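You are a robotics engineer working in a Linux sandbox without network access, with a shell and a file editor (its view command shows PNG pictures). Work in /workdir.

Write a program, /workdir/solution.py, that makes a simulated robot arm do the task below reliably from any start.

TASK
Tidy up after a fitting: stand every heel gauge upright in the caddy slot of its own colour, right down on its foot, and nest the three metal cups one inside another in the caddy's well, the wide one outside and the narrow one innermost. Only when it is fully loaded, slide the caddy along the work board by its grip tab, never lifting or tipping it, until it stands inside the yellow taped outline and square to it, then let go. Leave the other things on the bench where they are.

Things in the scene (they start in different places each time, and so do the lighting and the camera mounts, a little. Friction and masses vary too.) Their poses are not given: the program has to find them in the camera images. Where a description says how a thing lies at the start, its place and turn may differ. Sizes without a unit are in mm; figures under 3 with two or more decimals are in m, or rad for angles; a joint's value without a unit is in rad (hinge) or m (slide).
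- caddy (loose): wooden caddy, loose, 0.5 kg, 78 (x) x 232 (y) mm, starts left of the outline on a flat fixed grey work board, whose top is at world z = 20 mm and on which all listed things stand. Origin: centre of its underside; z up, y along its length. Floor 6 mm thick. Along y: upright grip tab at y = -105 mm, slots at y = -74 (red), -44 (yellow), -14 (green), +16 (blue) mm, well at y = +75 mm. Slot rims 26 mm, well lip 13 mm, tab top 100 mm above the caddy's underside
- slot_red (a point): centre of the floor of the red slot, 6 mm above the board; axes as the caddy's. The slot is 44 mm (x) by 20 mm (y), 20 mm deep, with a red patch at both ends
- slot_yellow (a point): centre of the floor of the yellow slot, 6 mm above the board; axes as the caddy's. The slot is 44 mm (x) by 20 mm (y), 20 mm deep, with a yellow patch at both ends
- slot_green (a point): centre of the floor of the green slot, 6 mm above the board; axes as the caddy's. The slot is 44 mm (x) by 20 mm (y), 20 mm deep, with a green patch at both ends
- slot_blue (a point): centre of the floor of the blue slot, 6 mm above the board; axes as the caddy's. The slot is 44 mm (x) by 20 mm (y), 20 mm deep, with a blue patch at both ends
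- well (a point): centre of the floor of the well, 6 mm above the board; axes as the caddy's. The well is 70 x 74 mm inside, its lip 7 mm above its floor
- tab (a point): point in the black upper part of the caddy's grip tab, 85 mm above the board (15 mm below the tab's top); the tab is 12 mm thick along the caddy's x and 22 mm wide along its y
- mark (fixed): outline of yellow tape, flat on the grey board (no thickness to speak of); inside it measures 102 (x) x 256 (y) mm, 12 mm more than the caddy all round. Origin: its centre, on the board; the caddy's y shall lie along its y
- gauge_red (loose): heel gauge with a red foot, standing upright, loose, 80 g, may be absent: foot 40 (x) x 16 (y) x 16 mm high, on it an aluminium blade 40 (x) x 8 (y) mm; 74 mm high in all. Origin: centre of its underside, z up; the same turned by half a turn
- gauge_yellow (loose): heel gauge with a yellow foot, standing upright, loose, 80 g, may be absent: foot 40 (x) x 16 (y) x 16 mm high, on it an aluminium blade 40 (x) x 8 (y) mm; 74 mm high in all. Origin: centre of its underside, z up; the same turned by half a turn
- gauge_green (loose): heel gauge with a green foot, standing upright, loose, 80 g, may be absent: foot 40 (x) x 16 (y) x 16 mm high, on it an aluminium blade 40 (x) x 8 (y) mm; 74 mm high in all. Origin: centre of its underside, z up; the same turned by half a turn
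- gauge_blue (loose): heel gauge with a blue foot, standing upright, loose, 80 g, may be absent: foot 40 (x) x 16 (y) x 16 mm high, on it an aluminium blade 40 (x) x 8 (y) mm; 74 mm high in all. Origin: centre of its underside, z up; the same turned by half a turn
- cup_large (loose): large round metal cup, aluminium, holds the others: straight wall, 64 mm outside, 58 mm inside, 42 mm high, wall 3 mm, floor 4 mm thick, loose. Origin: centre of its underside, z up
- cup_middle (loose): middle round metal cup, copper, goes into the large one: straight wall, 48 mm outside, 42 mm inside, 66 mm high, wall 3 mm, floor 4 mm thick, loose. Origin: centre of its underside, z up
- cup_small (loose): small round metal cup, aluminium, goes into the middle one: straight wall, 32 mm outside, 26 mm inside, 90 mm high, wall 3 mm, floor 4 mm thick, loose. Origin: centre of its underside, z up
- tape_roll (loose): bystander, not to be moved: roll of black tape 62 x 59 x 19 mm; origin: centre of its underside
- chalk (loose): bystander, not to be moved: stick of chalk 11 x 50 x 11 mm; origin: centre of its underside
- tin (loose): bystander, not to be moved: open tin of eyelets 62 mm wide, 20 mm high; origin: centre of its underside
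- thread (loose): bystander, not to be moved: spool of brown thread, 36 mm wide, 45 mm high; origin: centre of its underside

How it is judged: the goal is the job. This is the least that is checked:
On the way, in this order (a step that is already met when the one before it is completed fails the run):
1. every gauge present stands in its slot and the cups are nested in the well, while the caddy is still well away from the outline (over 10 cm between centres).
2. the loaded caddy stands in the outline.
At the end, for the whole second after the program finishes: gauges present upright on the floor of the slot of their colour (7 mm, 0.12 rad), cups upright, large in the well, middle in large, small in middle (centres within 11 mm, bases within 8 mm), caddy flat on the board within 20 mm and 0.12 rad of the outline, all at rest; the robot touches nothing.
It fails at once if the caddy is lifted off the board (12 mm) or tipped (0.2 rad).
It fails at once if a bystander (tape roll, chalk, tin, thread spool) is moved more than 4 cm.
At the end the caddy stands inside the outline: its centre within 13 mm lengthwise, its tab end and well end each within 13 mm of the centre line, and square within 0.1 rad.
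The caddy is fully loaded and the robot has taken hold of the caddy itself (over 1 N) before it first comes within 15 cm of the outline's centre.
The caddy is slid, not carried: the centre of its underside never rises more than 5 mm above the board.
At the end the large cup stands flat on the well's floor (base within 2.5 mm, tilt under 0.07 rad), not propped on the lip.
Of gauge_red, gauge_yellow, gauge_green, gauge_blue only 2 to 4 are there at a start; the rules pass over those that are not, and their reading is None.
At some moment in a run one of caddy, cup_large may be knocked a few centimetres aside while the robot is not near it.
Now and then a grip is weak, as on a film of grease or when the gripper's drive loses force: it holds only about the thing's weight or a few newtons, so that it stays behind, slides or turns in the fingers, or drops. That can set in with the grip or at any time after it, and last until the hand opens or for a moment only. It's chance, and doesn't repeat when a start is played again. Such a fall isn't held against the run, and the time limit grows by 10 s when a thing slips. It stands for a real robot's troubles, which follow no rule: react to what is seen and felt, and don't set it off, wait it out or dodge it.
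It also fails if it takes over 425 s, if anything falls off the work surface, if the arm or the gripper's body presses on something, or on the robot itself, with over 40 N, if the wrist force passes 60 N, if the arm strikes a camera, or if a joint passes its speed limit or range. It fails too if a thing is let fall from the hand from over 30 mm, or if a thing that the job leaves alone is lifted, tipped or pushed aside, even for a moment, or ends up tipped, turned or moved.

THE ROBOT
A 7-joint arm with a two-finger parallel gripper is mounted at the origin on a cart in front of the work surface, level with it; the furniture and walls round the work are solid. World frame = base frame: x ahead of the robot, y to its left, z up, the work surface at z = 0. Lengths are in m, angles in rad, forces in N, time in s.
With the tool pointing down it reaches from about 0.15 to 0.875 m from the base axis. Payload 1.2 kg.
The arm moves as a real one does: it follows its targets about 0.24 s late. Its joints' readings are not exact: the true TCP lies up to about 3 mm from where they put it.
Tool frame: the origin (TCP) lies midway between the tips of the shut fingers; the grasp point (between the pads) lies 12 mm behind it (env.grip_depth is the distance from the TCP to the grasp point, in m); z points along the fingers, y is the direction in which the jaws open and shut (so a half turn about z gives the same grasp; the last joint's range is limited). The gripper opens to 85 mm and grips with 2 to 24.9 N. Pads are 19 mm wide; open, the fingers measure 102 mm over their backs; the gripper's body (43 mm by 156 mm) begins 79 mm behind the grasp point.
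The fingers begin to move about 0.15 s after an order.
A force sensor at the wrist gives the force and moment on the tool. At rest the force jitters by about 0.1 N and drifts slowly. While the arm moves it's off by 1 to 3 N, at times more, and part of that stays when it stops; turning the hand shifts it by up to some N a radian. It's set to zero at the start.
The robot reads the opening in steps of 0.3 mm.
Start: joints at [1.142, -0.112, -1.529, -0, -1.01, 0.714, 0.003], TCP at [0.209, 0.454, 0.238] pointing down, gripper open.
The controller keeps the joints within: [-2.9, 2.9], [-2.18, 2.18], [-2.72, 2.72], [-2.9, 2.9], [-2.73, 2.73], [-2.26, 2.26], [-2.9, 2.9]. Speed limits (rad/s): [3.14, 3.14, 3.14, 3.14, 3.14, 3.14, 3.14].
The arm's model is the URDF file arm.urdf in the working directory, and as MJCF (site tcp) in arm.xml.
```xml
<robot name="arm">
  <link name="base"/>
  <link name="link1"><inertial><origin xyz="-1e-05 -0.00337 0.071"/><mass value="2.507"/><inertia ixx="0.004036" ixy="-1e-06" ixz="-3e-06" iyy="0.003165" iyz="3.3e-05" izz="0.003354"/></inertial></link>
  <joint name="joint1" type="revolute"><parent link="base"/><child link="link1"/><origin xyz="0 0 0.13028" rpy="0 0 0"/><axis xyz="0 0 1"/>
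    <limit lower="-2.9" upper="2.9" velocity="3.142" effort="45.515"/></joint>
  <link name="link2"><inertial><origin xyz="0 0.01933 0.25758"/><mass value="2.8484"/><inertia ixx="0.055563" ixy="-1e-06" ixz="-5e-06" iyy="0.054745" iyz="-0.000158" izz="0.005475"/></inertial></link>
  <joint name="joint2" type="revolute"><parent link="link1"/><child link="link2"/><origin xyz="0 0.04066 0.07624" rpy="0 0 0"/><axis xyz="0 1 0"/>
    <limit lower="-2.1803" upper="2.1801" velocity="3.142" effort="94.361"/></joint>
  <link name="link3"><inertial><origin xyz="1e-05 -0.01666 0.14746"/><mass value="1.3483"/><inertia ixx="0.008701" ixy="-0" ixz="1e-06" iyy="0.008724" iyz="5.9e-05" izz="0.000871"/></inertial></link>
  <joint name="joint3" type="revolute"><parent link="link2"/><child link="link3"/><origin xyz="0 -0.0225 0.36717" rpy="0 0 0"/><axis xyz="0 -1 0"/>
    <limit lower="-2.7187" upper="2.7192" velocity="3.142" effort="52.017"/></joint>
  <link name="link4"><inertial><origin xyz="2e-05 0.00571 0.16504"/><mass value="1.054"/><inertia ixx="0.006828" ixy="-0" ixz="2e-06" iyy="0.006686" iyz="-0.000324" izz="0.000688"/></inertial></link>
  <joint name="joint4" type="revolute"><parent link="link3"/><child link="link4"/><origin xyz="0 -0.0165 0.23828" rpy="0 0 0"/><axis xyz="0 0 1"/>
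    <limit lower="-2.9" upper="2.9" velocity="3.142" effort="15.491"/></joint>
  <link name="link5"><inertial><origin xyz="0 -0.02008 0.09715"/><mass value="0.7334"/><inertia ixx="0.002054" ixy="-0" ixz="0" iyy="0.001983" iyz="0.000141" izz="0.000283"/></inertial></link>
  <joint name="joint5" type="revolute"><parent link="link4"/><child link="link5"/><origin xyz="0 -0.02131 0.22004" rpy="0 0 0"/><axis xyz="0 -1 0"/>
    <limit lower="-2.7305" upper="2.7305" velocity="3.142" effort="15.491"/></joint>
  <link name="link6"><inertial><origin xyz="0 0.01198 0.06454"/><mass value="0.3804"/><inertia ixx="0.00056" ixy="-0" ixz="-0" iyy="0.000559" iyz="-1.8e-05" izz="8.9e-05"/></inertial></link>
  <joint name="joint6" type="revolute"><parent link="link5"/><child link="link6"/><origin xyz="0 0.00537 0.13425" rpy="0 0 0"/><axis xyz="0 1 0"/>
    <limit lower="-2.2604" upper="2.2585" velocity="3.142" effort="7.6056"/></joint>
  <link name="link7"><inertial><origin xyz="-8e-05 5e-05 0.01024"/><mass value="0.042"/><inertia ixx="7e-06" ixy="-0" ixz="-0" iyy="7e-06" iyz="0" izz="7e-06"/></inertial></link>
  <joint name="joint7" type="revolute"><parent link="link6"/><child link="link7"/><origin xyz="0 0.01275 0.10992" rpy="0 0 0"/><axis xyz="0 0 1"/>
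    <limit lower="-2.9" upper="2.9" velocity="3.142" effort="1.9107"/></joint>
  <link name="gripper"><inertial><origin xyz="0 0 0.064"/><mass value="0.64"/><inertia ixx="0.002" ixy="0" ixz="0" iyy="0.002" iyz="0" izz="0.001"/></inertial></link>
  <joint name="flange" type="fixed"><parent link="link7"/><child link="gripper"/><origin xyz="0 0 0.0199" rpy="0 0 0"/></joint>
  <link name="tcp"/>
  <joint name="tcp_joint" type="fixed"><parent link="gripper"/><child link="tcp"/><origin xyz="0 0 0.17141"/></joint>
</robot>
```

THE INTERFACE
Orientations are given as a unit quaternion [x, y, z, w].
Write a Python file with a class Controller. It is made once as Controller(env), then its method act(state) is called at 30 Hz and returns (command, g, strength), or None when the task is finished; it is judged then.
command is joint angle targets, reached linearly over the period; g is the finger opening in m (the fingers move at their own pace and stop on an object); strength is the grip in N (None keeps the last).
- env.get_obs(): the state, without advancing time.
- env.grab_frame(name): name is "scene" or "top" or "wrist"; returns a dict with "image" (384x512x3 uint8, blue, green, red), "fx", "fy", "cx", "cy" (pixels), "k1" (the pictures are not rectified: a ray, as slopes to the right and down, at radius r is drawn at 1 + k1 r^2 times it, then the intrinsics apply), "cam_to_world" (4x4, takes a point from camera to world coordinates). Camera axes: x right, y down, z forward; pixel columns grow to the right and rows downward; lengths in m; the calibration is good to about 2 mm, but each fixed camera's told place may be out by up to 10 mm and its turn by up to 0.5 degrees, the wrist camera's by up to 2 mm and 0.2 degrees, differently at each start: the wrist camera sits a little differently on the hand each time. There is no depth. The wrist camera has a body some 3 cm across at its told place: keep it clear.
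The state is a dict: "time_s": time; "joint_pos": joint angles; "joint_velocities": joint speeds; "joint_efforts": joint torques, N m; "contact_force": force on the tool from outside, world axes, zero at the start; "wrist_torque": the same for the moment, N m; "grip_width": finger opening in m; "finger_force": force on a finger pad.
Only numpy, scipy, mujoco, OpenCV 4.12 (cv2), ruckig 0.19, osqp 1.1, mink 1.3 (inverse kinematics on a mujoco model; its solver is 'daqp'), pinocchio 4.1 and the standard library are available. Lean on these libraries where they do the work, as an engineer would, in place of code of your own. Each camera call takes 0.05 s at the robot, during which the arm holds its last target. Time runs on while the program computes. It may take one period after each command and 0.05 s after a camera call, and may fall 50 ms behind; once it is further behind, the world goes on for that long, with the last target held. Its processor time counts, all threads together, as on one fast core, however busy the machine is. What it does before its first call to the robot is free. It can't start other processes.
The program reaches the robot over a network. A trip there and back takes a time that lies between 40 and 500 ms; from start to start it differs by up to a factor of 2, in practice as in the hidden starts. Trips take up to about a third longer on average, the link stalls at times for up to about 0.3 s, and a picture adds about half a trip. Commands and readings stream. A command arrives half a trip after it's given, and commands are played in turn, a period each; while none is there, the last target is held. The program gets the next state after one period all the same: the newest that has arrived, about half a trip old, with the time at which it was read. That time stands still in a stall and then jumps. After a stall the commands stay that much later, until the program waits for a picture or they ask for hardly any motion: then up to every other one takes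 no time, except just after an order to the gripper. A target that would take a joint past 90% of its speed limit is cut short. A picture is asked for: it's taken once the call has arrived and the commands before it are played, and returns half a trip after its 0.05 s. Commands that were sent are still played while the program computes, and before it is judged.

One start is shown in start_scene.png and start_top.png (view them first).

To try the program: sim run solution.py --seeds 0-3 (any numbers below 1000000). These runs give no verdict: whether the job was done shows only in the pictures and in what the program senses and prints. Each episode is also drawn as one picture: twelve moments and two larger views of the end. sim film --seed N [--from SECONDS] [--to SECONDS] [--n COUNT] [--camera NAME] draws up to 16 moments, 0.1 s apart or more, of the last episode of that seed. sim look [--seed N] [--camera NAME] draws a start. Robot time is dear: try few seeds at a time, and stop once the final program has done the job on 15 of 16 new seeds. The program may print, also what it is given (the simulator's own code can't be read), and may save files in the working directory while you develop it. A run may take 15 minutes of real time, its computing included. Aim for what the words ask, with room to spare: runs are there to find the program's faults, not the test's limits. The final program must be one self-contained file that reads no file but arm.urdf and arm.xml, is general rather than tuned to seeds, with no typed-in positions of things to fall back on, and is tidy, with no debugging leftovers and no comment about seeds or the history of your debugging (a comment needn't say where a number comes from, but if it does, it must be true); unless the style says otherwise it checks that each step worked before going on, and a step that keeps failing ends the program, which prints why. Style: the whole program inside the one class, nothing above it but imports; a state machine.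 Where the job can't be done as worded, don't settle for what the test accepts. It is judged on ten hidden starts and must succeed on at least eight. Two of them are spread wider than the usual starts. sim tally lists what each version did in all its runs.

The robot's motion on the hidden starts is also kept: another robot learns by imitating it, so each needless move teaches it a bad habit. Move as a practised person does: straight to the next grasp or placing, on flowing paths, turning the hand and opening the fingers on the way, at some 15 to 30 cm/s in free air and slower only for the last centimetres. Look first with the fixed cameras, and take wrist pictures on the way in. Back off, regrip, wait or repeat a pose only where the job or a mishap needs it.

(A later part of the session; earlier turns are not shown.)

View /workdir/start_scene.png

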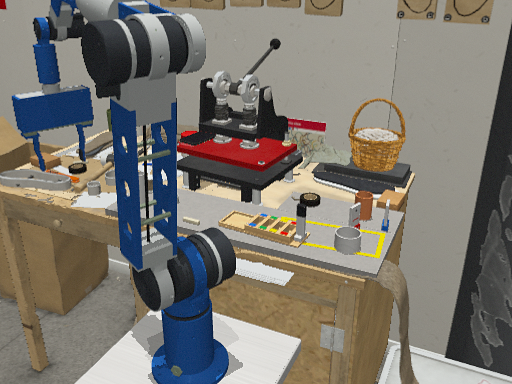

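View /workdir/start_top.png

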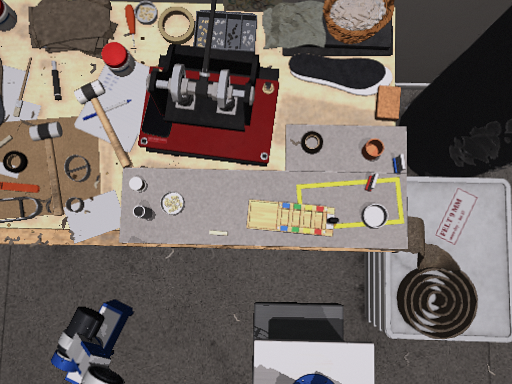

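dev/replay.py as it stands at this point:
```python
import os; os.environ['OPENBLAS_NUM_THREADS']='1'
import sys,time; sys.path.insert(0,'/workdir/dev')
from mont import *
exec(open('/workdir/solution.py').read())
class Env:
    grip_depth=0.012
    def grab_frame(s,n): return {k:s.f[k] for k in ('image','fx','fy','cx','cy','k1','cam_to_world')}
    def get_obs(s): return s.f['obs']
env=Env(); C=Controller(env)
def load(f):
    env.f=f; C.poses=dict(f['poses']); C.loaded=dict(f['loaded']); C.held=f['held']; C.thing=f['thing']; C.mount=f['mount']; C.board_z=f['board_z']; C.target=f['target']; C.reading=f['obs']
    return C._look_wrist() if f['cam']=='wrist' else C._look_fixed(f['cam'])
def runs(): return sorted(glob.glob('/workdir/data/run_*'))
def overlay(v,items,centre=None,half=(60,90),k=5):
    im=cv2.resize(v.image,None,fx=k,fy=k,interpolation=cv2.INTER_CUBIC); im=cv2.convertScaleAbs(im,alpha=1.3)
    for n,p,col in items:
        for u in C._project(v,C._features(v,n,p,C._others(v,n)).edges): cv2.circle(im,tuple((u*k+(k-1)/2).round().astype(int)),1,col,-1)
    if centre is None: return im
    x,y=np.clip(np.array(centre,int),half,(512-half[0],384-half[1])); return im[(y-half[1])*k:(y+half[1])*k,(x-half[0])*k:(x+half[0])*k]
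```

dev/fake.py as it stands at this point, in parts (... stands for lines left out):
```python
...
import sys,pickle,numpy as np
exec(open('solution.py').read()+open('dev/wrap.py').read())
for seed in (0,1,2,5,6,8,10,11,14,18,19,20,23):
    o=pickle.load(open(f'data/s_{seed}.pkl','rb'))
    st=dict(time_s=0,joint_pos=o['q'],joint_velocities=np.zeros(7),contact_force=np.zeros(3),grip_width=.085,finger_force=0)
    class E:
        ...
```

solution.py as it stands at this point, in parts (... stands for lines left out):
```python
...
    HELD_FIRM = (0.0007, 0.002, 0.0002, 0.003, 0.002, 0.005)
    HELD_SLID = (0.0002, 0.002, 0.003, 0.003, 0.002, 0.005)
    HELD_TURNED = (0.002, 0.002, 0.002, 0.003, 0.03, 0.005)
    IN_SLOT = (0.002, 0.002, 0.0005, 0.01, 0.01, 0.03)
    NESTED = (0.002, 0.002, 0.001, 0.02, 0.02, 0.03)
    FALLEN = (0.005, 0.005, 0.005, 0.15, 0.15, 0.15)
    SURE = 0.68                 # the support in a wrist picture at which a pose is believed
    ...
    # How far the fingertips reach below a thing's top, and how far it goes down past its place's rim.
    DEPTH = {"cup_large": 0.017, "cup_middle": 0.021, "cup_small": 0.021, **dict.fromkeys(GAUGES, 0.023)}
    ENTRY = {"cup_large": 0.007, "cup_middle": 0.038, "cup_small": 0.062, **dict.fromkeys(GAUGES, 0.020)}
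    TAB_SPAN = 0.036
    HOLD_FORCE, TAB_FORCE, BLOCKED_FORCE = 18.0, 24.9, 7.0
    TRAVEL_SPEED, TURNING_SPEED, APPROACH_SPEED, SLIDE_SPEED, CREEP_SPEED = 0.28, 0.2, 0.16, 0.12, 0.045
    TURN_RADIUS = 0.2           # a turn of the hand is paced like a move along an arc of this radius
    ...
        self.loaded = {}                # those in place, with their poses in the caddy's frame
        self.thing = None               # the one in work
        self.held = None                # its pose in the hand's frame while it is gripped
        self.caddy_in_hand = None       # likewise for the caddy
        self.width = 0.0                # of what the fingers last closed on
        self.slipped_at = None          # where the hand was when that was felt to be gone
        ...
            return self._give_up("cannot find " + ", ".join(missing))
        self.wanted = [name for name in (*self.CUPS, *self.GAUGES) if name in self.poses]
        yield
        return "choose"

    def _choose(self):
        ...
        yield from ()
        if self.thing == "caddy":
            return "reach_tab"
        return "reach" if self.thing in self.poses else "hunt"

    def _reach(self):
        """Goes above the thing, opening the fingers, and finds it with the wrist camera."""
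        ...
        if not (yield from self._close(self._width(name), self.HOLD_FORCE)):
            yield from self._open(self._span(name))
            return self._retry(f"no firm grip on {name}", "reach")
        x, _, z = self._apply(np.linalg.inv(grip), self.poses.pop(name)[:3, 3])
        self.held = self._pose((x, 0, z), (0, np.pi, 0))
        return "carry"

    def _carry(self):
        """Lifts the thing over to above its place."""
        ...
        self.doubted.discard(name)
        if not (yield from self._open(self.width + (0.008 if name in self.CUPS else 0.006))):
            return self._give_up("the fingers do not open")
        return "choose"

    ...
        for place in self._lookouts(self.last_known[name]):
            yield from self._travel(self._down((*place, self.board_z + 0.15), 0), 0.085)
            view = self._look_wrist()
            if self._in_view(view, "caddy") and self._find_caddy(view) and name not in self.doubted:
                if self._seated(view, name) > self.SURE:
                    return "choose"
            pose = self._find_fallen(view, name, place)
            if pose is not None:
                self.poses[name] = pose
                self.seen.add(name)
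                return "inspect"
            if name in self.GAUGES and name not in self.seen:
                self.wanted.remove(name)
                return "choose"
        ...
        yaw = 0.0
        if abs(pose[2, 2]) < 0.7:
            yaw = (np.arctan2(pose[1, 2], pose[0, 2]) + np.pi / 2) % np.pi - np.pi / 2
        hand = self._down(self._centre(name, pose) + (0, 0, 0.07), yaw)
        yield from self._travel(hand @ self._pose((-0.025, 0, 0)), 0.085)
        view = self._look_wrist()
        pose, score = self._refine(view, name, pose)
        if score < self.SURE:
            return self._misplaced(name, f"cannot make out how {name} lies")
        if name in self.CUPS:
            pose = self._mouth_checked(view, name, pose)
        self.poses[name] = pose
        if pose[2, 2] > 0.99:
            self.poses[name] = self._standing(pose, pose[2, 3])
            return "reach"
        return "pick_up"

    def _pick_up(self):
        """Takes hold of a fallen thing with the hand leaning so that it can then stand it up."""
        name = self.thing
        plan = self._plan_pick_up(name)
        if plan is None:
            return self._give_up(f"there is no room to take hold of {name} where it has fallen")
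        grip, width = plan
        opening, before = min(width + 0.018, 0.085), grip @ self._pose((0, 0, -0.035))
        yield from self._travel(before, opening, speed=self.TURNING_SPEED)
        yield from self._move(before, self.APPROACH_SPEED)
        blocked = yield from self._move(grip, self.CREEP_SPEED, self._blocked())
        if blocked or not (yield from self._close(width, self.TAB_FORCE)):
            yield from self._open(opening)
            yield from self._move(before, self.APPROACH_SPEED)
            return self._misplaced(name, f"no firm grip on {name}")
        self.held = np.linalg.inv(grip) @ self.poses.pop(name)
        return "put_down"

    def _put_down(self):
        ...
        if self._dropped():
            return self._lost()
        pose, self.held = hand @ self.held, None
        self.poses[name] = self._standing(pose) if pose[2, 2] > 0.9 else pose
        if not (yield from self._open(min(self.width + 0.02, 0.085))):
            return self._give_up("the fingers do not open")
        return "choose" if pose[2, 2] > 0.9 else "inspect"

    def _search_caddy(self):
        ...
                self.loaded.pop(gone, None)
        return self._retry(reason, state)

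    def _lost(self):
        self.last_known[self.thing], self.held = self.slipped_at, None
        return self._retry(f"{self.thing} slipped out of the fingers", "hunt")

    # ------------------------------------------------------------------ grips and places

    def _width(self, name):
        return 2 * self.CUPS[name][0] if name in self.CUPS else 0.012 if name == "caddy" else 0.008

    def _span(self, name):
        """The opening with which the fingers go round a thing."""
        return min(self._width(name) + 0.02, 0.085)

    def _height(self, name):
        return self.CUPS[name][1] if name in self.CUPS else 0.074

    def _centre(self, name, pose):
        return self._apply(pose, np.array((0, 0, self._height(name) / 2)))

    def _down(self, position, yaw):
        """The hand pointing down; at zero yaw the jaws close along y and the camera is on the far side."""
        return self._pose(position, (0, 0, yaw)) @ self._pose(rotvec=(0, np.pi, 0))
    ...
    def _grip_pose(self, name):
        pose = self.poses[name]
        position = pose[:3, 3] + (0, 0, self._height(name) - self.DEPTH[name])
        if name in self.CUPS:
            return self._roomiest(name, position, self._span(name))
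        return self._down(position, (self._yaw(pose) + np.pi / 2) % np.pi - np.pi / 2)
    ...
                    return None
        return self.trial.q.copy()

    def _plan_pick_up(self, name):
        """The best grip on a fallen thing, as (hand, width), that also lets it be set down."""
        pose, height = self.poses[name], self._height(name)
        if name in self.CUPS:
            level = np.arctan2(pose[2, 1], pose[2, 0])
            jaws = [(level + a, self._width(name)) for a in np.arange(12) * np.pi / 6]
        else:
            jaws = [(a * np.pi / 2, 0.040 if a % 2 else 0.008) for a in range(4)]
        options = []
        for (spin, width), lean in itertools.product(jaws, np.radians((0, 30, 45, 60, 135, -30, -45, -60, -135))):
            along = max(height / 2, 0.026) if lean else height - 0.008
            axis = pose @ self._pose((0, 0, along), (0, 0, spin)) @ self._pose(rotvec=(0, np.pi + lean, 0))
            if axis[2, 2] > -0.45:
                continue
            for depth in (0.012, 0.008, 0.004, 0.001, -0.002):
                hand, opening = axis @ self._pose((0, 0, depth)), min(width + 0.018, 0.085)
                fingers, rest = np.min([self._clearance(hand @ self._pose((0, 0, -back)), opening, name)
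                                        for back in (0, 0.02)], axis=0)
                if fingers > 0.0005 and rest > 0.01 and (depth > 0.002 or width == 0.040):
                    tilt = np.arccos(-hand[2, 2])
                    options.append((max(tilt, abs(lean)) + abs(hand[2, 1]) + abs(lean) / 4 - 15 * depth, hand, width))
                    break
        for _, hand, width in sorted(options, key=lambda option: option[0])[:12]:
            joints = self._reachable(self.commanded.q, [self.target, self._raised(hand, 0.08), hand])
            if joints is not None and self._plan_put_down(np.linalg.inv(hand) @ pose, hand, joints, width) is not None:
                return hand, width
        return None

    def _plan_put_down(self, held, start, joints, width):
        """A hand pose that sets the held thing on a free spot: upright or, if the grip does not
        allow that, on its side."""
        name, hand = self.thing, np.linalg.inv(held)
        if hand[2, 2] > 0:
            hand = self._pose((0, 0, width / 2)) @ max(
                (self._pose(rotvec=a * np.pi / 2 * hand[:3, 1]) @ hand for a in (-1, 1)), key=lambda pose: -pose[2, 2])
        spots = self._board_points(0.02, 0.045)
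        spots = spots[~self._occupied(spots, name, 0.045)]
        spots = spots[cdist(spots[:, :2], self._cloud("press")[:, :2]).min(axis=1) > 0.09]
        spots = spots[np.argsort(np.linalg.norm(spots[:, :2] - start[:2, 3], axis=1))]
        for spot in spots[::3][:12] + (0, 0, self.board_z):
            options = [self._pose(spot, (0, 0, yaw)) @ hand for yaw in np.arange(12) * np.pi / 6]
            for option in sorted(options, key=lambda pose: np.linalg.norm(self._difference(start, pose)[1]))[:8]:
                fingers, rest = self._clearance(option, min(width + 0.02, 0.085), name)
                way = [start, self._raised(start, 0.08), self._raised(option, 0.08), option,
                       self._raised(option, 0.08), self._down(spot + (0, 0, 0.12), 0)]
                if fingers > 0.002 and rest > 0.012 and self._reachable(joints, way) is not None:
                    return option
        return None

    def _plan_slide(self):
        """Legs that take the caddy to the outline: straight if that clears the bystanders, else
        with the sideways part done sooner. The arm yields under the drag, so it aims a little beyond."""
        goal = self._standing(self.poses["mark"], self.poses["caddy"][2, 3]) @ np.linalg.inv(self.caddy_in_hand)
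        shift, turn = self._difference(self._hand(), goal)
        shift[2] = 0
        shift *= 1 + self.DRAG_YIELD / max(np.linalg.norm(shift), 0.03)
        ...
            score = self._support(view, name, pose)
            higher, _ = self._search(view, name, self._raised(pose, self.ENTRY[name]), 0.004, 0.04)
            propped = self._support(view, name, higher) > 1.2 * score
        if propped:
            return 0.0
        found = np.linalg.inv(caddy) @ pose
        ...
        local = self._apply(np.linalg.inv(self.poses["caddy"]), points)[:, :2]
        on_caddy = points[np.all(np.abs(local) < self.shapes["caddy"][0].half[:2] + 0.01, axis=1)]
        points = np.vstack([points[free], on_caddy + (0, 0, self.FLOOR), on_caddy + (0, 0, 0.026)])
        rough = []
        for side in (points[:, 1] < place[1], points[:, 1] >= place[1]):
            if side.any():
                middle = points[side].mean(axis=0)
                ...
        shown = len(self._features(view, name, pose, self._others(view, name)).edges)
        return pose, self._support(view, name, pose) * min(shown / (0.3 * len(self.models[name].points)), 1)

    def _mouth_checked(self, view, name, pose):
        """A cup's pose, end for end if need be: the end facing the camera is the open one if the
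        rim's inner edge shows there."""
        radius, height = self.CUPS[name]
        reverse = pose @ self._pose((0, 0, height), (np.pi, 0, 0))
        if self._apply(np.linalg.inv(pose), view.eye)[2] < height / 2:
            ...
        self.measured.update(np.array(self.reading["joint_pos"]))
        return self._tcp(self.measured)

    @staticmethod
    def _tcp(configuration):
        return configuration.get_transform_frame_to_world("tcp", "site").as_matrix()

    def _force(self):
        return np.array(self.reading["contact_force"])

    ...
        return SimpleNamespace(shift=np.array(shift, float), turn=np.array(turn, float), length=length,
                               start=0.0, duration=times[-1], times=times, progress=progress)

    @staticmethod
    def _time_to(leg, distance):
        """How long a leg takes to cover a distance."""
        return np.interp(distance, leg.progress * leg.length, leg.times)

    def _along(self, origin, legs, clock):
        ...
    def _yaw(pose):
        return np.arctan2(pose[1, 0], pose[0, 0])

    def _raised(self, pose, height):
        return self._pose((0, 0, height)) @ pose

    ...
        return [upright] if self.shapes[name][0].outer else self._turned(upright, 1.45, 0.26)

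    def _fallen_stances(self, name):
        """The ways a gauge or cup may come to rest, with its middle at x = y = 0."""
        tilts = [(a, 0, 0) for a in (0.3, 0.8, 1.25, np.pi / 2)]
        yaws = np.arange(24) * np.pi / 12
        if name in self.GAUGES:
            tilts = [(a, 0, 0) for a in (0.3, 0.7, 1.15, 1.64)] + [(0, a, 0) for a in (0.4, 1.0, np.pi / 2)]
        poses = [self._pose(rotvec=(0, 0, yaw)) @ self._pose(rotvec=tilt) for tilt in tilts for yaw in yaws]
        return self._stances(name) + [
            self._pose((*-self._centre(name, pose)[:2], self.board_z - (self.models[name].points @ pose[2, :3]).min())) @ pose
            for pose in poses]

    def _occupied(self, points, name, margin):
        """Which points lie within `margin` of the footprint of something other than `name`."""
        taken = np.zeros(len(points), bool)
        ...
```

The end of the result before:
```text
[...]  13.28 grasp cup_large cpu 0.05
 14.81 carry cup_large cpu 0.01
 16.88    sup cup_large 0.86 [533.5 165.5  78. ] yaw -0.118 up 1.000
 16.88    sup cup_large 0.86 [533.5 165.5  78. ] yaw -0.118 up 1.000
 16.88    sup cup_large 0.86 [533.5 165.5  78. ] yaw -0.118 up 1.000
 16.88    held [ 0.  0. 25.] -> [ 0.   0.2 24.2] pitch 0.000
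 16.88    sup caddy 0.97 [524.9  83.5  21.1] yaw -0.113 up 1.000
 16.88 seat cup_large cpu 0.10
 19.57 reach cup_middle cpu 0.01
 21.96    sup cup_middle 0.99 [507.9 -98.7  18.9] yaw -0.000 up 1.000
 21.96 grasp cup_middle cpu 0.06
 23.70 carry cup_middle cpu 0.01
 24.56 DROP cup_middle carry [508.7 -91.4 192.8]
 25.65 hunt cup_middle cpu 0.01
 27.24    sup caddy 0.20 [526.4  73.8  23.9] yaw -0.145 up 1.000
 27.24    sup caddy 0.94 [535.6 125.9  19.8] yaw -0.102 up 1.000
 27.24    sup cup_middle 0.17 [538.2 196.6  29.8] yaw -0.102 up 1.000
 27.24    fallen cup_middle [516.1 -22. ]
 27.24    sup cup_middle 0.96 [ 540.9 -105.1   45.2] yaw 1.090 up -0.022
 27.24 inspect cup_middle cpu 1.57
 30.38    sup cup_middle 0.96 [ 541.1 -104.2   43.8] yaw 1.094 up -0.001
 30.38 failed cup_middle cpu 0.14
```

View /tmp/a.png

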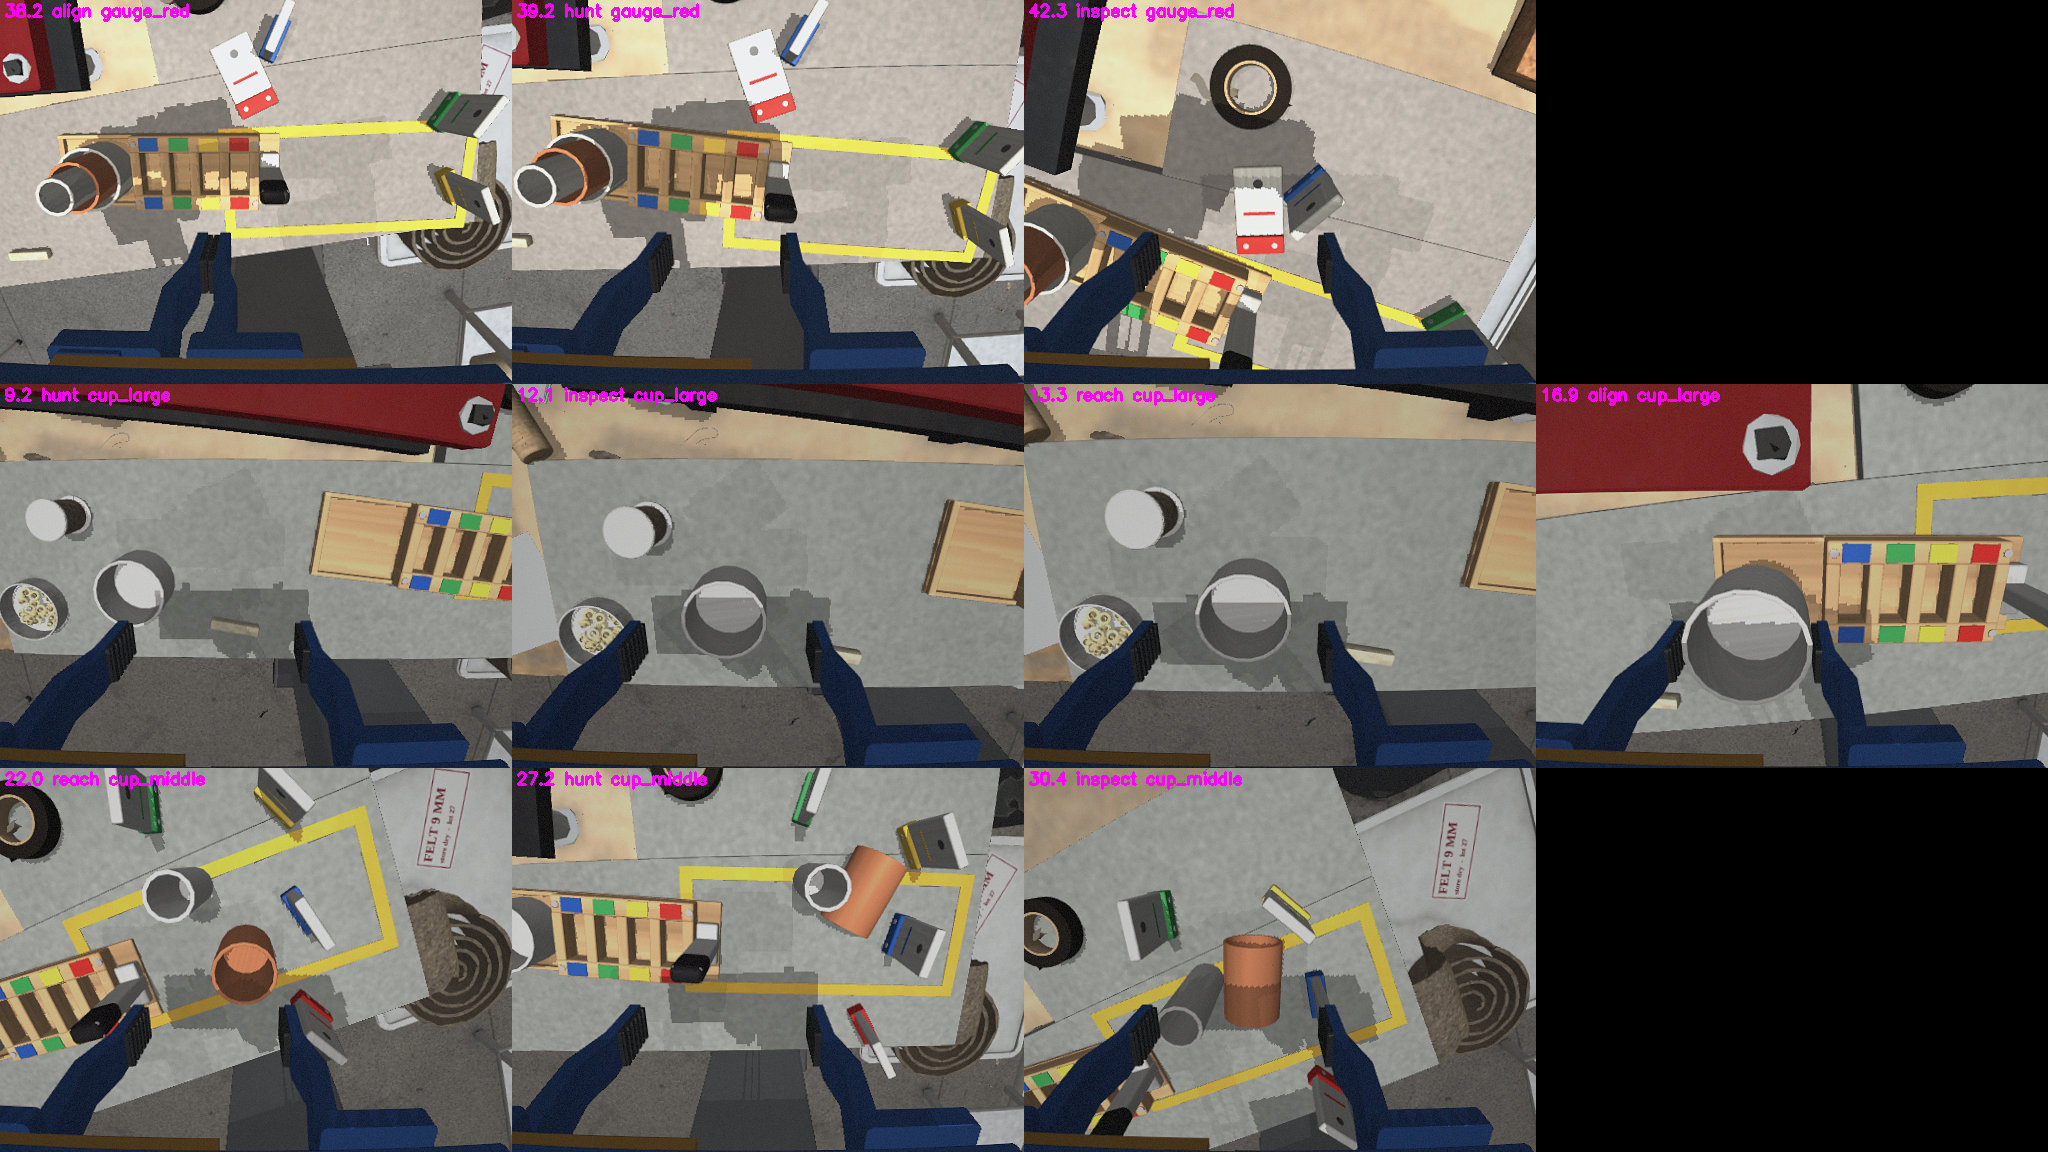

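```bash
cd /workdir; python - <<'E'
exec(open('dev/ed.py').read())
rep('''        return "reach" if self.thing in self.poses else "hunt"
''','''        if self.thing not in self.poses:
            return "hunt"
        return "reach" if self._upright(self.poses[self.thing]) else "inspect"
''')
rep('''        x, _, z = self._apply(np.linalg.inv(grip), self.poses.pop(name)[:3, 3])
        self.held = self._pose((x, 0, z), (0, np.pi, 0))
        return "carry"
''','''        self.taken_from = self.poses.pop(name)
        x, _, z = self._apply(np.linalg.inv(grip), self.taken_from[:3, 3])
        self.held = self._pose((x, 0, z), (0, np.pi, 0))
        return "carry" if self._due(name) else "put_down"
''')
rep('''            if self._in_view(view, "caddy") and self._find_caddy(view) and name not in self.doubted:
                if self._seated(view, name) > self.SURE:
                    return "choose"
''','''            if self._in_view(view, "caddy") and self._find_caddy(view):
                if self._due(name) and name not in self.doubted and self._seated(view, name) > self.SURE:
                    return "choose"
''')
rep('''                self.poses[name] = pose
                self.seen.add(name)
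                return "inspect"
''','''                self.poses[name] = self._mouth_checked(view, name, pose)
                self.seen.add(name)
                return "reach" if self._upright(self.poses[name]) else "inspect"
''')
between("        hand = self._down(self._centre(name, pose)","    def _pick_up(",'''        hand = self._down(self._centre(name, pose) + (0, 0, 0.08), yaw)
        yield from self._travel(hand @ self._pose((-0.06 * (name in self.CUPS), 0, 0)), 0.085)
        view = self._look_wrist()
        pose, score = self._refine(view, name, pose)
        if score < self.SURE:
            return self._misplaced(name, f"cannot make out how {name} lies")
        self.poses[name] = self._mouth_checked(view, name, pose)
        return "reach" if self._upright(self.poses[name]) else "pick_up"

''')
between('''        plan = self._plan_pick_up(name)''','''        grip, width = plan''','''        plan = self._plan_pick_up(name)
        if plan is None:
            neighbour = self._neighbour(name)
            if neighbour is None:
                return self._give_up(f"there is no room to take hold of {name} where it has fallen")
            state = self._retry(f"{neighbour} is in the way of {name}", "reach")
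            self.thing = neighbour
            return state
''')
rep('''        self.held = np.linalg.inv(grip) @ self.poses.pop(name)
''','''        self.taken_from = self.poses.pop(name)
        self.held = np.linalg.inv(grip) @ self.taken_from
''')
rep('''self._standing(pose) if pose[2, 2] > 0.9 else pose''','''pose''')
rep('''        return "choose" if pose[2, 2] > 0.9 else "inspect"''','''        return "choose"''')
between("    def _lost(self):","    # ------------------------------------------------------------------ grips",'''    def _lost(self):
        """A thing that slipped out as the lift began is looked for where it was, else where it fell."""
        name, self.held = self.thing, None
        self.last_known[name] = self.slipped_at
        shift = self.slipped_at - self._centre(name, self.taken_from)
        if np.linalg.norm(shift[:2]) < 0.025 and shift[2] < 0.09:
            self.poses[name] = self.taken_from
        return self._retry(f"{name} slipped out of the fingers", "choose")

    def _due(self, name):
        """Whether a thing's place is ready for it."""
        return name not in self.CUPS or all(cup in self.loaded for cup in list(self.CUPS)[:list(self.CUPS).index(name)])

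    def _neighbour(self, name):
        """The nearest thing still to be loaded that stands close beside a fallen one, if any."""
        gaps = {other: cdist(self._cloud(other)[:, :2], self._cloud(name)[:, :2]).min() for other in self.wanted
                if other != name and other in self.poses and other not in self.loaded and self._upright(self.poses[other])}
        return min((other for other in gaps if gaps[other] < 0.07), key=gaps.get, default=None)

''')
rep('''    def _raised(self''','''    @staticmethod
    def _upright(pose):
        return pose[2, 2] > 0.99

    def _raised(self''')
rep("        self.caddy_in_hand = None ","        self.taken_from = None          # and where it was picked up\n        self.caddy_in_hand = None ")
rep("# likewise for the caddy","# the caddy's pose in the hand's frame while the tab is gripped")
between("    def _plan_pick_up(","    def _plan_slide(",'''    def _plan_pick_up(self, name):
        """The best grip on a fallen thing, as (hand, width), that also lets it be set down. A grip
        leans by some angle from the thing's axis; beyond 60 degrees it cannot stand the thing up."""
        pose, height = self.poses[name], self._height(name)
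        if name in self.CUPS:
            level = np.arctan2(pose[2, 1], pose[2, 0])
            jaws = [(level + a, self._width(name)) for a in np.arange(16) * np.pi / 8]
        else:
            jaws = [(a * np.pi / 2, 0.040 if a % 2 else 0.008) for a in range(4)]
        leans = np.radians((0, 30, 45, 60, 90, 135, -30, -45, -60, -90, -135))
        options = []
        for (spin, width), lean, share in itertools.product(jaws, leans, (0.5, 0.75, 0.3)):
            along = max(share * height, 0.026) if lean else height - 0.008
            axis = pose @ self._pose((0, 0, along), (0, 0, spin)) @ self._pose(rotvec=(0, np.pi + lean, 0))
            tilt = np.arccos(np.clip(-axis[2, 2], -1, 1))
            cost = max(tilt, abs(lean)) + abs(axis[2, 1]) + abs(lean) / 4 + 2 * (abs(lean) > 1.1) + 2 * abs(share - 0.5)
            if tilt < 1.1:
                options.append((cost, axis, width))
        for _, axis, width in sorted(options, key=lambda option: option[0]):
            for depth in (0.012, 0.008, 0.004) + (0.001, -0.002) * (width == 0.040):
                hand = axis @ self._pose((0, 0, depth))
                rooms = (self._clearance(hand @ self._pose((0, 0, -back)), width + self.SPARE, name) for back in (0, 0.02))
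                if all(fingers > 0.0005 and rest > 0.01 for fingers, rest in rooms):
                    joints = self._reachable(self.commanded.q, [self.target, self._raised(hand, 0.08), hand])
                    if joints is not None and self._plan_put_down(np.linalg.inv(hand) @ pose, hand, joints, width) is not None:
                        return hand, width
                    break
        return None

    def _plan_put_down(self, held, start, joints, width):
        """A hand pose that sets the held thing on a free spot: upright or, if the grip does not
        allow that, on its side with its top not pointing away from the robot."""
        name, hand, stance = self.thing, np.linalg.inv(held), np.eye(4)
        if hand[2, 2] > -0.4:
            stance = min((self._pose(rotvec=a * np.pi / 2 * hand[:3, 1]) for a in (-1, 1)), key=lambda s: (s @ hand)[2, 2])
        stance = self._resting(name, stance, 0.0)
        spots = self._board_points(0.02, 0.05)
        spots = spots[~self._occupied(spots, name, 0.045 if self._upright(stance) else 0.075)]
        for other in self.poses.keys() - {name}:
            if other == "press" or not self._upright(self.poses[other]):
                spots = spots[cdist(spots[:, :2], self._cloud(other)[:, :2]).min(axis=1) > 0.09]
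        spots = spots[np.argsort(np.linalg.norm(spots[:, :2] - start[:2, 3], axis=1))]
        for spot in spots[::3][:8] + (0, 0, self.board_z):
            places = [self._pose(spot, (0, 0, yaw)) @ stance for yaw in np.arange(12) * np.pi / 6]
            options = [place @ hand for place in places if place[0, 2] < 0.1]
            for option in sorted(options, key=lambda pose: np.linalg.norm(self._difference(start, pose)[1]))[:7]:
                fingers, rest = self._clearance(option, width + self.SPARE, name)
                way = [start, self._raised(start, 0.08), self._raised(option, 0.08), option,
                       self._raised(option, 0.08), self._down(spot + (0, 0, 0.12), 0)]
                if fingers > 0.0003 and rest > 0.012 and self._reachable(joints, way) is not None:
                    return option
        return None

''')
rep("opening, before = min(width + 0.018, 0.085), grip","opening, before = width + self.SPARE, grip")
rep("self._open(min(self.width + 0.02, 0.085))","self._open(self.width + self.SPARE)")
rep("    TAB_SPAN = 0.036\n","    TAB_SPAN = 0.036            # the opening with which the fingers go round the tab\n    SPARE = 0.012               # by how much they open wider than a fallen thing\n")
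between("        if name in self.CUPS:\n            pose = self._fit(view, name, self._fit(view, name, pose, self.NESTED)","        if propped:",'''        empty = name == "cup_large" and "cup_middle" not in self.loaded
        for spread in (self.MAYBE_PROPPED,) * 2 if empty else (self.IN_PLACE,):
            pose = self._fit(view, name, pose, spread)
        score = self._support(view, name, pose)
        if name in self.CUPS:
            propped = score > self.SURE and pose[2, 2] < np.cos(0.06)
        else:
            higher, _ = self._search(view, name, self._raised(pose, self.ENTRY[name]), 0.004, 0.04)
            propped = self._support(view, name, higher) > 1.2 * score
''')
rep("    IN_SLOT = (0.002, 0.002, 0.0005, 0.01, 0.01, 0.03)\n    NESTED = (","    IN_PLACE = (0.002, 0.002, 0.0005, 0.004, 0.004, 0.03)\n    MAYBE_PROPPED = (")
between("        rough = []\n","    def _mouth_checked(",'''        sides = [side for side in (points[points[:, 1] < place[1]], points[points[:, 1] >= place[1]]) if len(side)]
        results = []
        for stances, count in ((self._stances(name), 2), (self._fallen_stances(name), 24)):
            rough = [self._best(view, name, [self._pose(side.mean(axis=0)) @ stance], side - side.mean(axis=0), 4, {}, 40)
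                     for side in sides for stance in stances]
            tried = []
            for pose, _ in sorted(rough, key=lambda result: -result[1]):
                centre = self._centre(name, pose)
                if len(tried) < count and sum(np.linalg.norm(centre - other) < 0.025 for other in tried) < 8:
                    tried.append(centre)
                    results.append(self._refine(view, name, pose))
            pose, score = max(results, key=lambda result: result[1], default=(None, 0))
            if score > 0.85:
                break
        return pose if score > self.SURE else None

    def _refine(self, view, name, pose):
        """Fits a thing from a rough pose, both freely and as resting on the board (which is
        preferred); returns the better pose and its support."""
        def rated(pose, bonus):
            shown = len(self._features(view, name, pose, self._others(view, name)).edges)
            score = self._support(view, name, pose) * min(shown / (0.3 * len(self.models[name].points)), 1)
            return bonus * score, pose, score

        pose, _ = self._search(view, name, pose, 0.008, 0.15)
        free = pose
        for _ in range(2):
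            free = self._fit(view, name, free, self.FALLEN, self._pose(self._centre(name, free)))
            free = self._raised(free, max(self.board_z - self._apply(free, self.models[name].points)[:, 2].min(), 0))
        up = free[2, :3]
        if name in self.CUPS:
            ups = np.array(((0, 0, 1), (0, 0, -1), np.r_[up[:2], 0] / (np.linalg.norm(up[:2]) + 1e-9)))
        else:
            ups = np.array(((0, 0, 1), (1, 0, 0), (-1, 0, 0), (0, 0.9976, -0.069), (0, -0.9976, -0.069)))
        level = np.eye(4)
        level[:3, :3] = free[:3, :3] @ Rotation.align_vectors([up], [ups[np.argmax(ups @ up)]])[0].as_matrix()
        resting = self._pose((*self._centre(name, free)[:2], 0)) @ self._resting(name, level, self.board_z)
        resting, _ = self._search(view, name, resting, 0.008, 0.1)
        resting = self._fit(view, name, resting, self.SEEN_CLOSE, self._pose(self._centre(name, resting)))
        return max(rated(free, 1.0), rated(resting, 1.06), key=lambda result: result[0])[1:]

''')
rep('''        """A cup's pose, end for end if need be: the end facing the camera is the open one if the
        rim's inner edge shows there."""
''','''        """The pose, end for end if need be: the end of a cup that faces the camera is the open
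        one if the rim's inner edge shows there."""
        if name not in self.CUPS:
            return pose
''')
between("        poses = [self._pose(rotvec=(0, 0, yaw)) @ self._pose(rotvec=tilt)","    def _occupied(",'''        return [self._resting(name, self._pose(rotvec=(0, 0, yaw)) @ self._pose(rotvec=tilt), self.board_z)
                for tilt in tilts for yaw in yaws]

    def _resting(self, name, turn, z):
        """The pose of a thing so turned, with its middle at x = y = 0 and its lowest point at `z`."""
        lowest = min((self.models[name].points @ turn[2, :3]).min(), 0)
        return self._pose((*-self._centre(name, turn)[:2], z - lowest)) @ turn

''')
rep('''"""The ways a gauge or cup may come to rest, with its middle at x = y = 0."""''','''"""The ways a gauge or cup may lean or lie on the board, as poses at x = y = 0."""''')
save()
E
cat > dev/t_plan.py <<'E'
# offline: random fallen poses in surveyed scenes, ideal arm; checks planning and the executed paths
import sys; sys.path.insert(0,'dev')
from replay import *
rng=np.random.default_rng(int(sys.argv[1])); import collections; tally=collections.Counter()
def run(gen,stat,ignore):
    while True:
        q=C.commanded.q.copy()
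        try: next(gen)
        except StopIteration as e: return e.value
        C.reading['joint_pos']=C.commanded.q.copy(); C.reading['grip_width']=max(C.opening,C.width if C.opening==0 else 0); C.reading['finger_force']=20*(C.opening==0)
        d,t=C._difference(C._tcp(C.commanded),C.target); stat['n']+=1
        stat['err']=max(stat['err'],np.linalg.norm(d)*1e3); stat['v']=max(stat['v'],abs(C.commanded.q-q).max()*30); stat['j4']=max(stat['j4'],abs(q[3]))
        if stat['n']%3==0:
            a,b=C._clearance(C._tcp(C.commanded),C.reading['grip_width'],ignore); stat['f']=min(stat['f'],a*1e3); stat['r']=min(stat['r'],b*1e3)
for seed in (0,1,5,6,8,10,14,19,20,23):
    o=pickle.load(open(f'data/s_{seed}.pkl','rb')); C.poses={'press':C.poses['press']}; C.board_z=.02; C.loaded={}
    V=[C._prepare(o[c]) for c in ('top','scene')]; [C._register(v) for v in V]; C._find_all(*V); P0=dict(C.poses); C.wanted=[n for n in (*C.CUPS,*C.GAUGES) if n in P0]
    C.commanded.update(o['q']); C.posture_task.set_target(o['q']); C.mount=np.linalg.inv(C._tcp(C.commanded))@o['wrist']['cam_to_world']
    for k in range(5):
        C.poses=dict(P0); n=C.thing=C.wanted[rng.integers(len(C.wanted))]; C.tries={}; C.held=None
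        tilt=[(np.pi/2,0,0)]*4+[(np.pi,0,0)] if n in C.CUPS else [(1.64,0,0)]*4+[(0,np.pi/2,0)]; tilt=tilt[rng.integers(5)]
        while True:
            pts=C._board_points(0.005,0.02); pts=pts[pts[:,1]<0.42]; p=C._pose(pts[rng.integers(len(pts))])@C._resting(n,C._pose(rotvec=(0,0,rng.uniform(0,6.28)))@C._pose(rotvec=tilt),.02)
            if not C._occupied(C._apply(p,C.models[n].points),n,0).any(): break
        C.poses[n]=p; C.commanded.update(o['q']); C.target=C._down(C._centre(n,p)+(0,0,.12),0); C._follow(C.commanded,C.target,40,.1)
        C.reading=dict(time_s=0,joint_pos=C.commanded.q.copy(),joint_velocities=np.zeros(7),contact_force=np.zeros(3),grip_width=.085,finger_force=0); C.opening=.085
        stat=dict(n=0,err=0,v=0,f=99,r=99,j4=0); t=time.process_time(); seq=[]; st='pick_up'; x=C._centre(n,p)
        t=time.process_time(); C._plan_pick_up(n); t=time.process_time()-t
        for i in range(3):
            st=run(C._pick_up(),stat,n); seq.append(st)
            if st!='put_down': break
            seq.append('lean %.0f'%np.degrees(np.arccos(-C.held[2,2]))); st=run(C._put_down(),stat,n)
            if st!='choose': break
            run(C._travel(C._down(C._centre(n,C.poses[n])+(0,0,.1),0),.085),stat,n)
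            if C._upright(C.poses[n]): st='OK'; break
        tally[st]+=1; print(seed,n,np.round(tilt,1),(x[:2]*1e3).round(),p[:2,2].round(1),seq,st,'plan %.1fs'%t,' '.join('%s %.1f'%kv for kv in stat.items()))
print(tally)
E
python dev/t_plan.py 0
```

```text
0.0 s: gauge_red is in the way of gauge_green
0 gauge_green [1.6 0.  0. ] [528. -90.] [ 0.1 -1. ] ['reach'] reach plan 0.1s n 0.0 err 0.0 v 0.0 f 99.0 r 99.0 j4 0.0
0.0 s: cup_large is in the way of cup_middle
0 cup_middle [3.1 0.  0. ] [548. 344.] [-0.  0.] ['reach'] reach plan 0.2s n 0.0 err 0.0 v 0.0 f 99.0 r 99.0 j4 0.0
0 gauge_yellow [1.6 0.  0. ] [ 468. -136.] [-0.3  1. ] ['put_down', 'lean 60'] OK plan 0.0s n 291.0 err 0.0 v 1.7 f 0.0 r 0.0 j4 0.7
0 cup_large [1.6 0.  0. ] [422.  15.] [ 0.2 -1. ] ['put_down', 'lean 60'] OK plan 0.0s n 347.0 err 0.0 v 1.3 f 0.0 r 19.6 j4 1.1
0 cup_small [1.6 0.  0. ] [ 462. -160.] [-0.9  0.5] ['put_down', 'lean 60'] OK plan 0.1s n 272.0 err 0.0 v 1.2 f 0.0 r 0.0 j4 0.2
1 gauge_red [1.6 0.  0. ] [572. 250.] [-0.9  0.4] ['put_down', 'lean 60'] OK plan 0.0s n 320.0 err 0.1 v 1.8 f 0.0 r 0.0 j4 1.1
0.0 s: stopped: there is no room to take hold of gauge_blue where it has fallen
1 gauge_blue [0.  1.6 0. ] [572. 115.] [-0.4 -0.9] ['failed'] failed plan 0.0s n 0.0 err 0.0 v 0.0 f 99.0 r 99.0 j4 0.0
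1 gauge_yellow [1.6 0.  0. ] [ 478. -155.] [-0.2  1. ] ['put_down', 'lean 90', 'put_down', 'lean 60'] OK plan 0.0s n 580.0 err 0.0 v 1.4 f 0.0 r 0.0 j4 0.8
1 cup_small [1.6 0.  0. ] [518. -15.] [-0.6 -0.8] ['put_down', 'lean 60'] OK plan 0.0s n 330.0 err 0.2 v 1.6 f 0.0 r 0.0 j4 1.3
1 gauge_red [1.6 0.  0. ] [498. 365.] [0.8 0.6] ['put_down', 'lean 90', 'put_down', 'lean 90', 'put_down', 'lean 60'] OK plan 0.1s n 825.0 err 0.0 v 1.4 f -3.4 r 0.0 j4 0.8
0.0 s: gauge_blue is in the way of gauge_yellow
5 gauge_yellow [1.6 0.  0. ] [ 678. -100.] [-0.6  0.8] ['reach'] reach plan 0.1s n 0.0 err 0.0 v 0.0 f 99.0 r 99.0 j4 0.0
5 cup_small [1.6 0.  0. ] [428. -55.] [0.6 0.8] ['put_down', 'lean 90', 'put_down', 'lean 60'] OK plan 0.1s n 606.0 err 0.0 v 1.4 f -3.2 r 20.0 j4 0.9
5 cup_small [3.1 0.  0. ] [652. -95.] [-0.  0.] ['put_down', 'lean 135', 'put_down', 'lean 45'] OK plan 0.1s n 552.0 err 1.5 v 2.1 f -6.4 r 12.2 j4 0.9
5 cup_middle [1.6 0.  0. ] [ 633. -196.] [ 0.8 -0.6] ['put_down', 'lean 60'] OK plan 0.1s n 298.0 err 1.8 v 2.1 f 0.0 r 18.4 j4 1.4
0.0 s: gauge_red is in the way of gauge_blue
5 gauge_blue [1.6 0.  0. ] [528. 330.] [ 1.  -0.1] ['reach'] reach plan 0.1s n 0.0 err 0.0 v 0.0 f 99.0 r 99.0 j4 0.0
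6 gauge_green [1.6 0.  0. ] [ 442. -196.] [0.6 0.8] ['put_down', 'lean 90', 'put_down', 'lean 45'] OK plan 0.0s n 643.0 err 0.0 v 1.4 f -0.4 r 16.2 j4 0.9
6 gauge_blue [1.6 0.  0. ] [ 678. -180.] [1.  0.3] ['put_down', 'lean 90', 'put_down', 'lean 45'] OK plan 0.1s n 597.0 err 0.0 v 1.4 f -3.4 r 16.4 j4 0.9
0.0 s: cup_large is in the way of gauge_blue
6 gauge_blue [1.6 0.  0. ] [562. 324.] [-0.4 -0.9] ['reach'] reach plan 0.0s n 0.0 err 0.0 v 0.0 f 99.0 r 99.0 j4 0.0
6 cup_middle [1.6 0.  0. ] [452. 100.] [0.4 0.9] ['put_down', 'lean 60'] OK plan 0.1s n 314.0 err 0.8 v 2.1 f 0.0 r 0.0 j4 1.2
6 gauge_red [0.  1.6 0. ] [ 458. -126.] [-0.9  0.5] ['put_down', 'lean 60'] OK plan 0.0s n 348.0 err 35.5 v 2.1 f 0.0 r 20.0 j4 1.4
0.0 s: cup_middle is in the way of cup_small
8 cup_small [3.1 0.  0. ] [432. 380.] [-0. -0.] ['reach'] reach plan 0.6s n 0.0 err 0.0 v 0.0 f 99.0 r 99.0 j4 0.0
8 cup_small [1.6 0.  0. ] [578. -85.] [-1.   0.2] ['put_down', 'lean 60'] OK plan 0.1s n 268.0 err 0.0 v 1.1 f 0.0 r 0.0 j4 0.5
8 gauge_yellow [0.  1.6 0. ] [442. 365.] [0.8 0.7] ['put_down', 'lean 60'] OK plan 0.0s n 303.0 err 13.7 v 2.1 f 0.0 r 11.3 j4 1.1
8 cup_large [1.6 0.  0. ] [448. 304.] [-0.3 -1. ] ['put_down', 'lean 45'] OK plan 0.0s n 342.0 err 0.1 v 2.1 f 0.0 r 20.0 j4 0.9
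0.0 s: gauge_red is in the way of cup_small
8 cup_small [1.6 0.  0. ] [568.  30.] [-0.6 -0.8] ['reach'] reach plan 0.1s n 0.0 err 0.0 v 0.0 f 99.0 r 99.0 j4 0.0
10 gauge_blue [1.6 0.  0. ] [698. -65.] [-0.9 -0.3] ['put_down', 'lean 60'] OK plan 0.1s n 299.0 err 0.0 v 1.6 f 0.0 r 8.9 j4 1.2
0.0 s: stopped: there is no room to take hold of cup_middle where it has fallen
10 cup_middle [1.6 0.  0. ] [528. 355.] [1.  0.1] ['failed'] failed plan 0.2s n 0.0 err 0.0 v 0.0 f 99.0 r 99.0 j4 0.0
10 cup_small [1.6 0.  0. ] [438. 124.] [-0.4 -0.9] ['put_down', 'lean 90', 'put_down', 'lean 45'] OK plan 0.1s n 579.0 err 0.0 v 1.9 f -3.2 r 16.5 j4 0.7
10 gauge_red [1.6 0.  0. ] [ 702. -206.] [-1.   0.1] ['put_down', 'lean 45'] OK plan 0.0s n 284.0 err 0.9 v 2.1 f 0.0 r 0.0 j4 1.0
10 cup_middle [1.6 0.  0. ] [428.  25.] [-1.   0.2] ['put_down', 'lean 60'] OK plan 0.0s n 283.0 err 0.0 v 1.2 f -2.9 r 20.0 j4 0.7
14 cup_large [1.6 0.  0. ] [ 588. -215.] [-1. -0.] ['put_down', 'lean 45'] OK plan 0.0s n 278.0 err 0.1 v 1.9 f 0.0 r 20.0 j4 0.9
14 cup_large [1.6 0.  0. ] [473. 334.] [ 0.4 -0.9] ['put_down', 'lean 45'] OK plan 0.1s n 330.0 err 0.1 v 1.6 f 0.0 r 9.1 j4 0.8
0.0 s: gauge_yellow is in the way of gauge_green
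14 gauge_green [1.6 0.  0. ] [608. -55.] [-0.2 -1. ] ['reach'] reach plan 0.0s n 0.0 err 0.0 v 0.0 f 99.0 r 99.0 j4 0.0
14 cup_large [1.6 0.  0. ] [ 528. -115.] [ 0.7 -0.7] ['put_down', 'lean 45'] OK plan 0.1s n 343.0 err 0.0 v 1.2 f 0.0 r 0.0 j4 0.4
14 cup_middle [1.6 0.  0. ] [473. -80.] [-0.5  0.9] ['put_down', 'lean 30'] OK plan 0.0s n 304.0 err 0.1 v 1.8 f 0.0 r 12.2 j4 1.1
19 gauge_green [1.6 0.  0. ] [552. 215.] [-0.4  0.9] ['put_down', 'lean 60'] OK plan 0.0s n 298.0 err 0.1 v 1.3 f 0.0 r 0.0 j4 1.3
19 gauge_green [1.6 0.  0. ] [502. 290.] [0.6 0.8] ['put_down', 'lean 90', 'put_down', 'lean 60'] OK plan 0.0s n 583.0 err 0.1 v 1.4 f -3.4 r 15.0 j4 1.3
19 cup_large [3.1 0.  0. ] [ 482. -200.] [0. 0.] ['put_down', 'lean 135', 'put_down', 'lean 45'] OK plan 0.0s n 608.0 err 0.1 v 1.9 f 0.0 r 20.0 j4 0.9
19 gauge_green [0.  1.6 0. ] [ 442. -165.] [-0.7  0.8] ['put_down', 'lean 90', 'put_down', 'lean 60'] OK plan 0.0s n 565.0 err 0.0 v 1.8 f 0.0 r 0.0 j4 0.5
19 cup_large [1.6 0.  0. ] [ 622. -186.] [-0.8  0.6] ['put_down', 'lean 45'] OK plan 0.0s n 312.0 err 0.5 v 2.1 f 0.0 r 20.0 j4 0.9
20 gauge_red [1.6 0.  0. ] [478. 380.] [-0.3 -0.9] ['put_down', 'lean 60'] OK plan 0.0s n 341.0 err 0.0 v 1.8 f 0.0 r 12.9 j4 1.0
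20 gauge_yellow [1.6 0.  0. ] [ 538. -160.] [-0.8 -0.7] ['put_down', 'lean 60'] OK plan 0.0s n 313.0 err 0.0 v 1.6 f 0.0 r 20.0 j4 0.6
0.0 s: gauge_red is in the way of cup_small
20 cup_small [1.6 0.  0. ] [588.  10.] [0.4 0.9] ['reach'] reach plan 0.2s n 0.0 err 0.0 v 0.0 f 99.0 r 99.0 j4 0.0
0.0 s: gauge_red is in the way of cup_small
20 cup_small [1.6 0.  0. ] [648.  15.] [-0.2 -1. ] ['reach'] reach plan 0.2s n 0.0 err 0.0 v 0.0 f 99.0 r 99.0 j4 0.0
0.0 s: cup_small is in the way of gauge_yellow
20 gauge_yellow [1.6 0.  0. ] [ 652. -220.] [1.  0.1] ['reach'] reach plan 0.1s n 0.0 err 0.0 v 0.0 f 99.0 r 99.0 j4 0.0
23 cup_middle [1.6 0.  0. ] [688.  25.] [-0. -1.] ['put_down', 'lean 45'] OK plan 0.0s n 297.0 err 0.0 v 1.3 f 0.0 r 10.4 j4 0.7
0.0 s: gauge_blue is in the way of gauge_green
23 gauge_green [1.6 0.  0. ] [582. 130.] [-0.5 -0.9] ['reach'] reach plan 0.0s n 0.0 err 0.0 v 0.0 f 99.0 r 99.0 j4 0.0
0.0 s: cup_small is in the way of gauge_blue
23 gauge_blue [1.6 0.  0. ] [ 492. -170.] [-1.   0.2] ['reach'] reach plan 0.1s n 0.0 err 0.0 v 0.0 f 99.0 r 99.0 j4 0.0
23 gauge_green [0.  1.6 0. ] [482. 330.] [-0.9 -0.4] ['put_down', 'lean 45'] OK plan 0.0s n 249.0 err 0.1 v 1.5 f 0.0 r 20.0 j4 0.7
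0.0 s: stopped: there is no room to take hold of gauge_blue where it has fallen
23 gauge_blue [1.6 0.  0. ] [572.  60.] [ 0.9 -0.3] ['failed'] failed plan 0.0s n 0.0 err 0.0 v 0.0 f 99.0 r 99.0 j4 0.0
Counter({'OK': 34, 'reach': 13, 'failed': 3})
```

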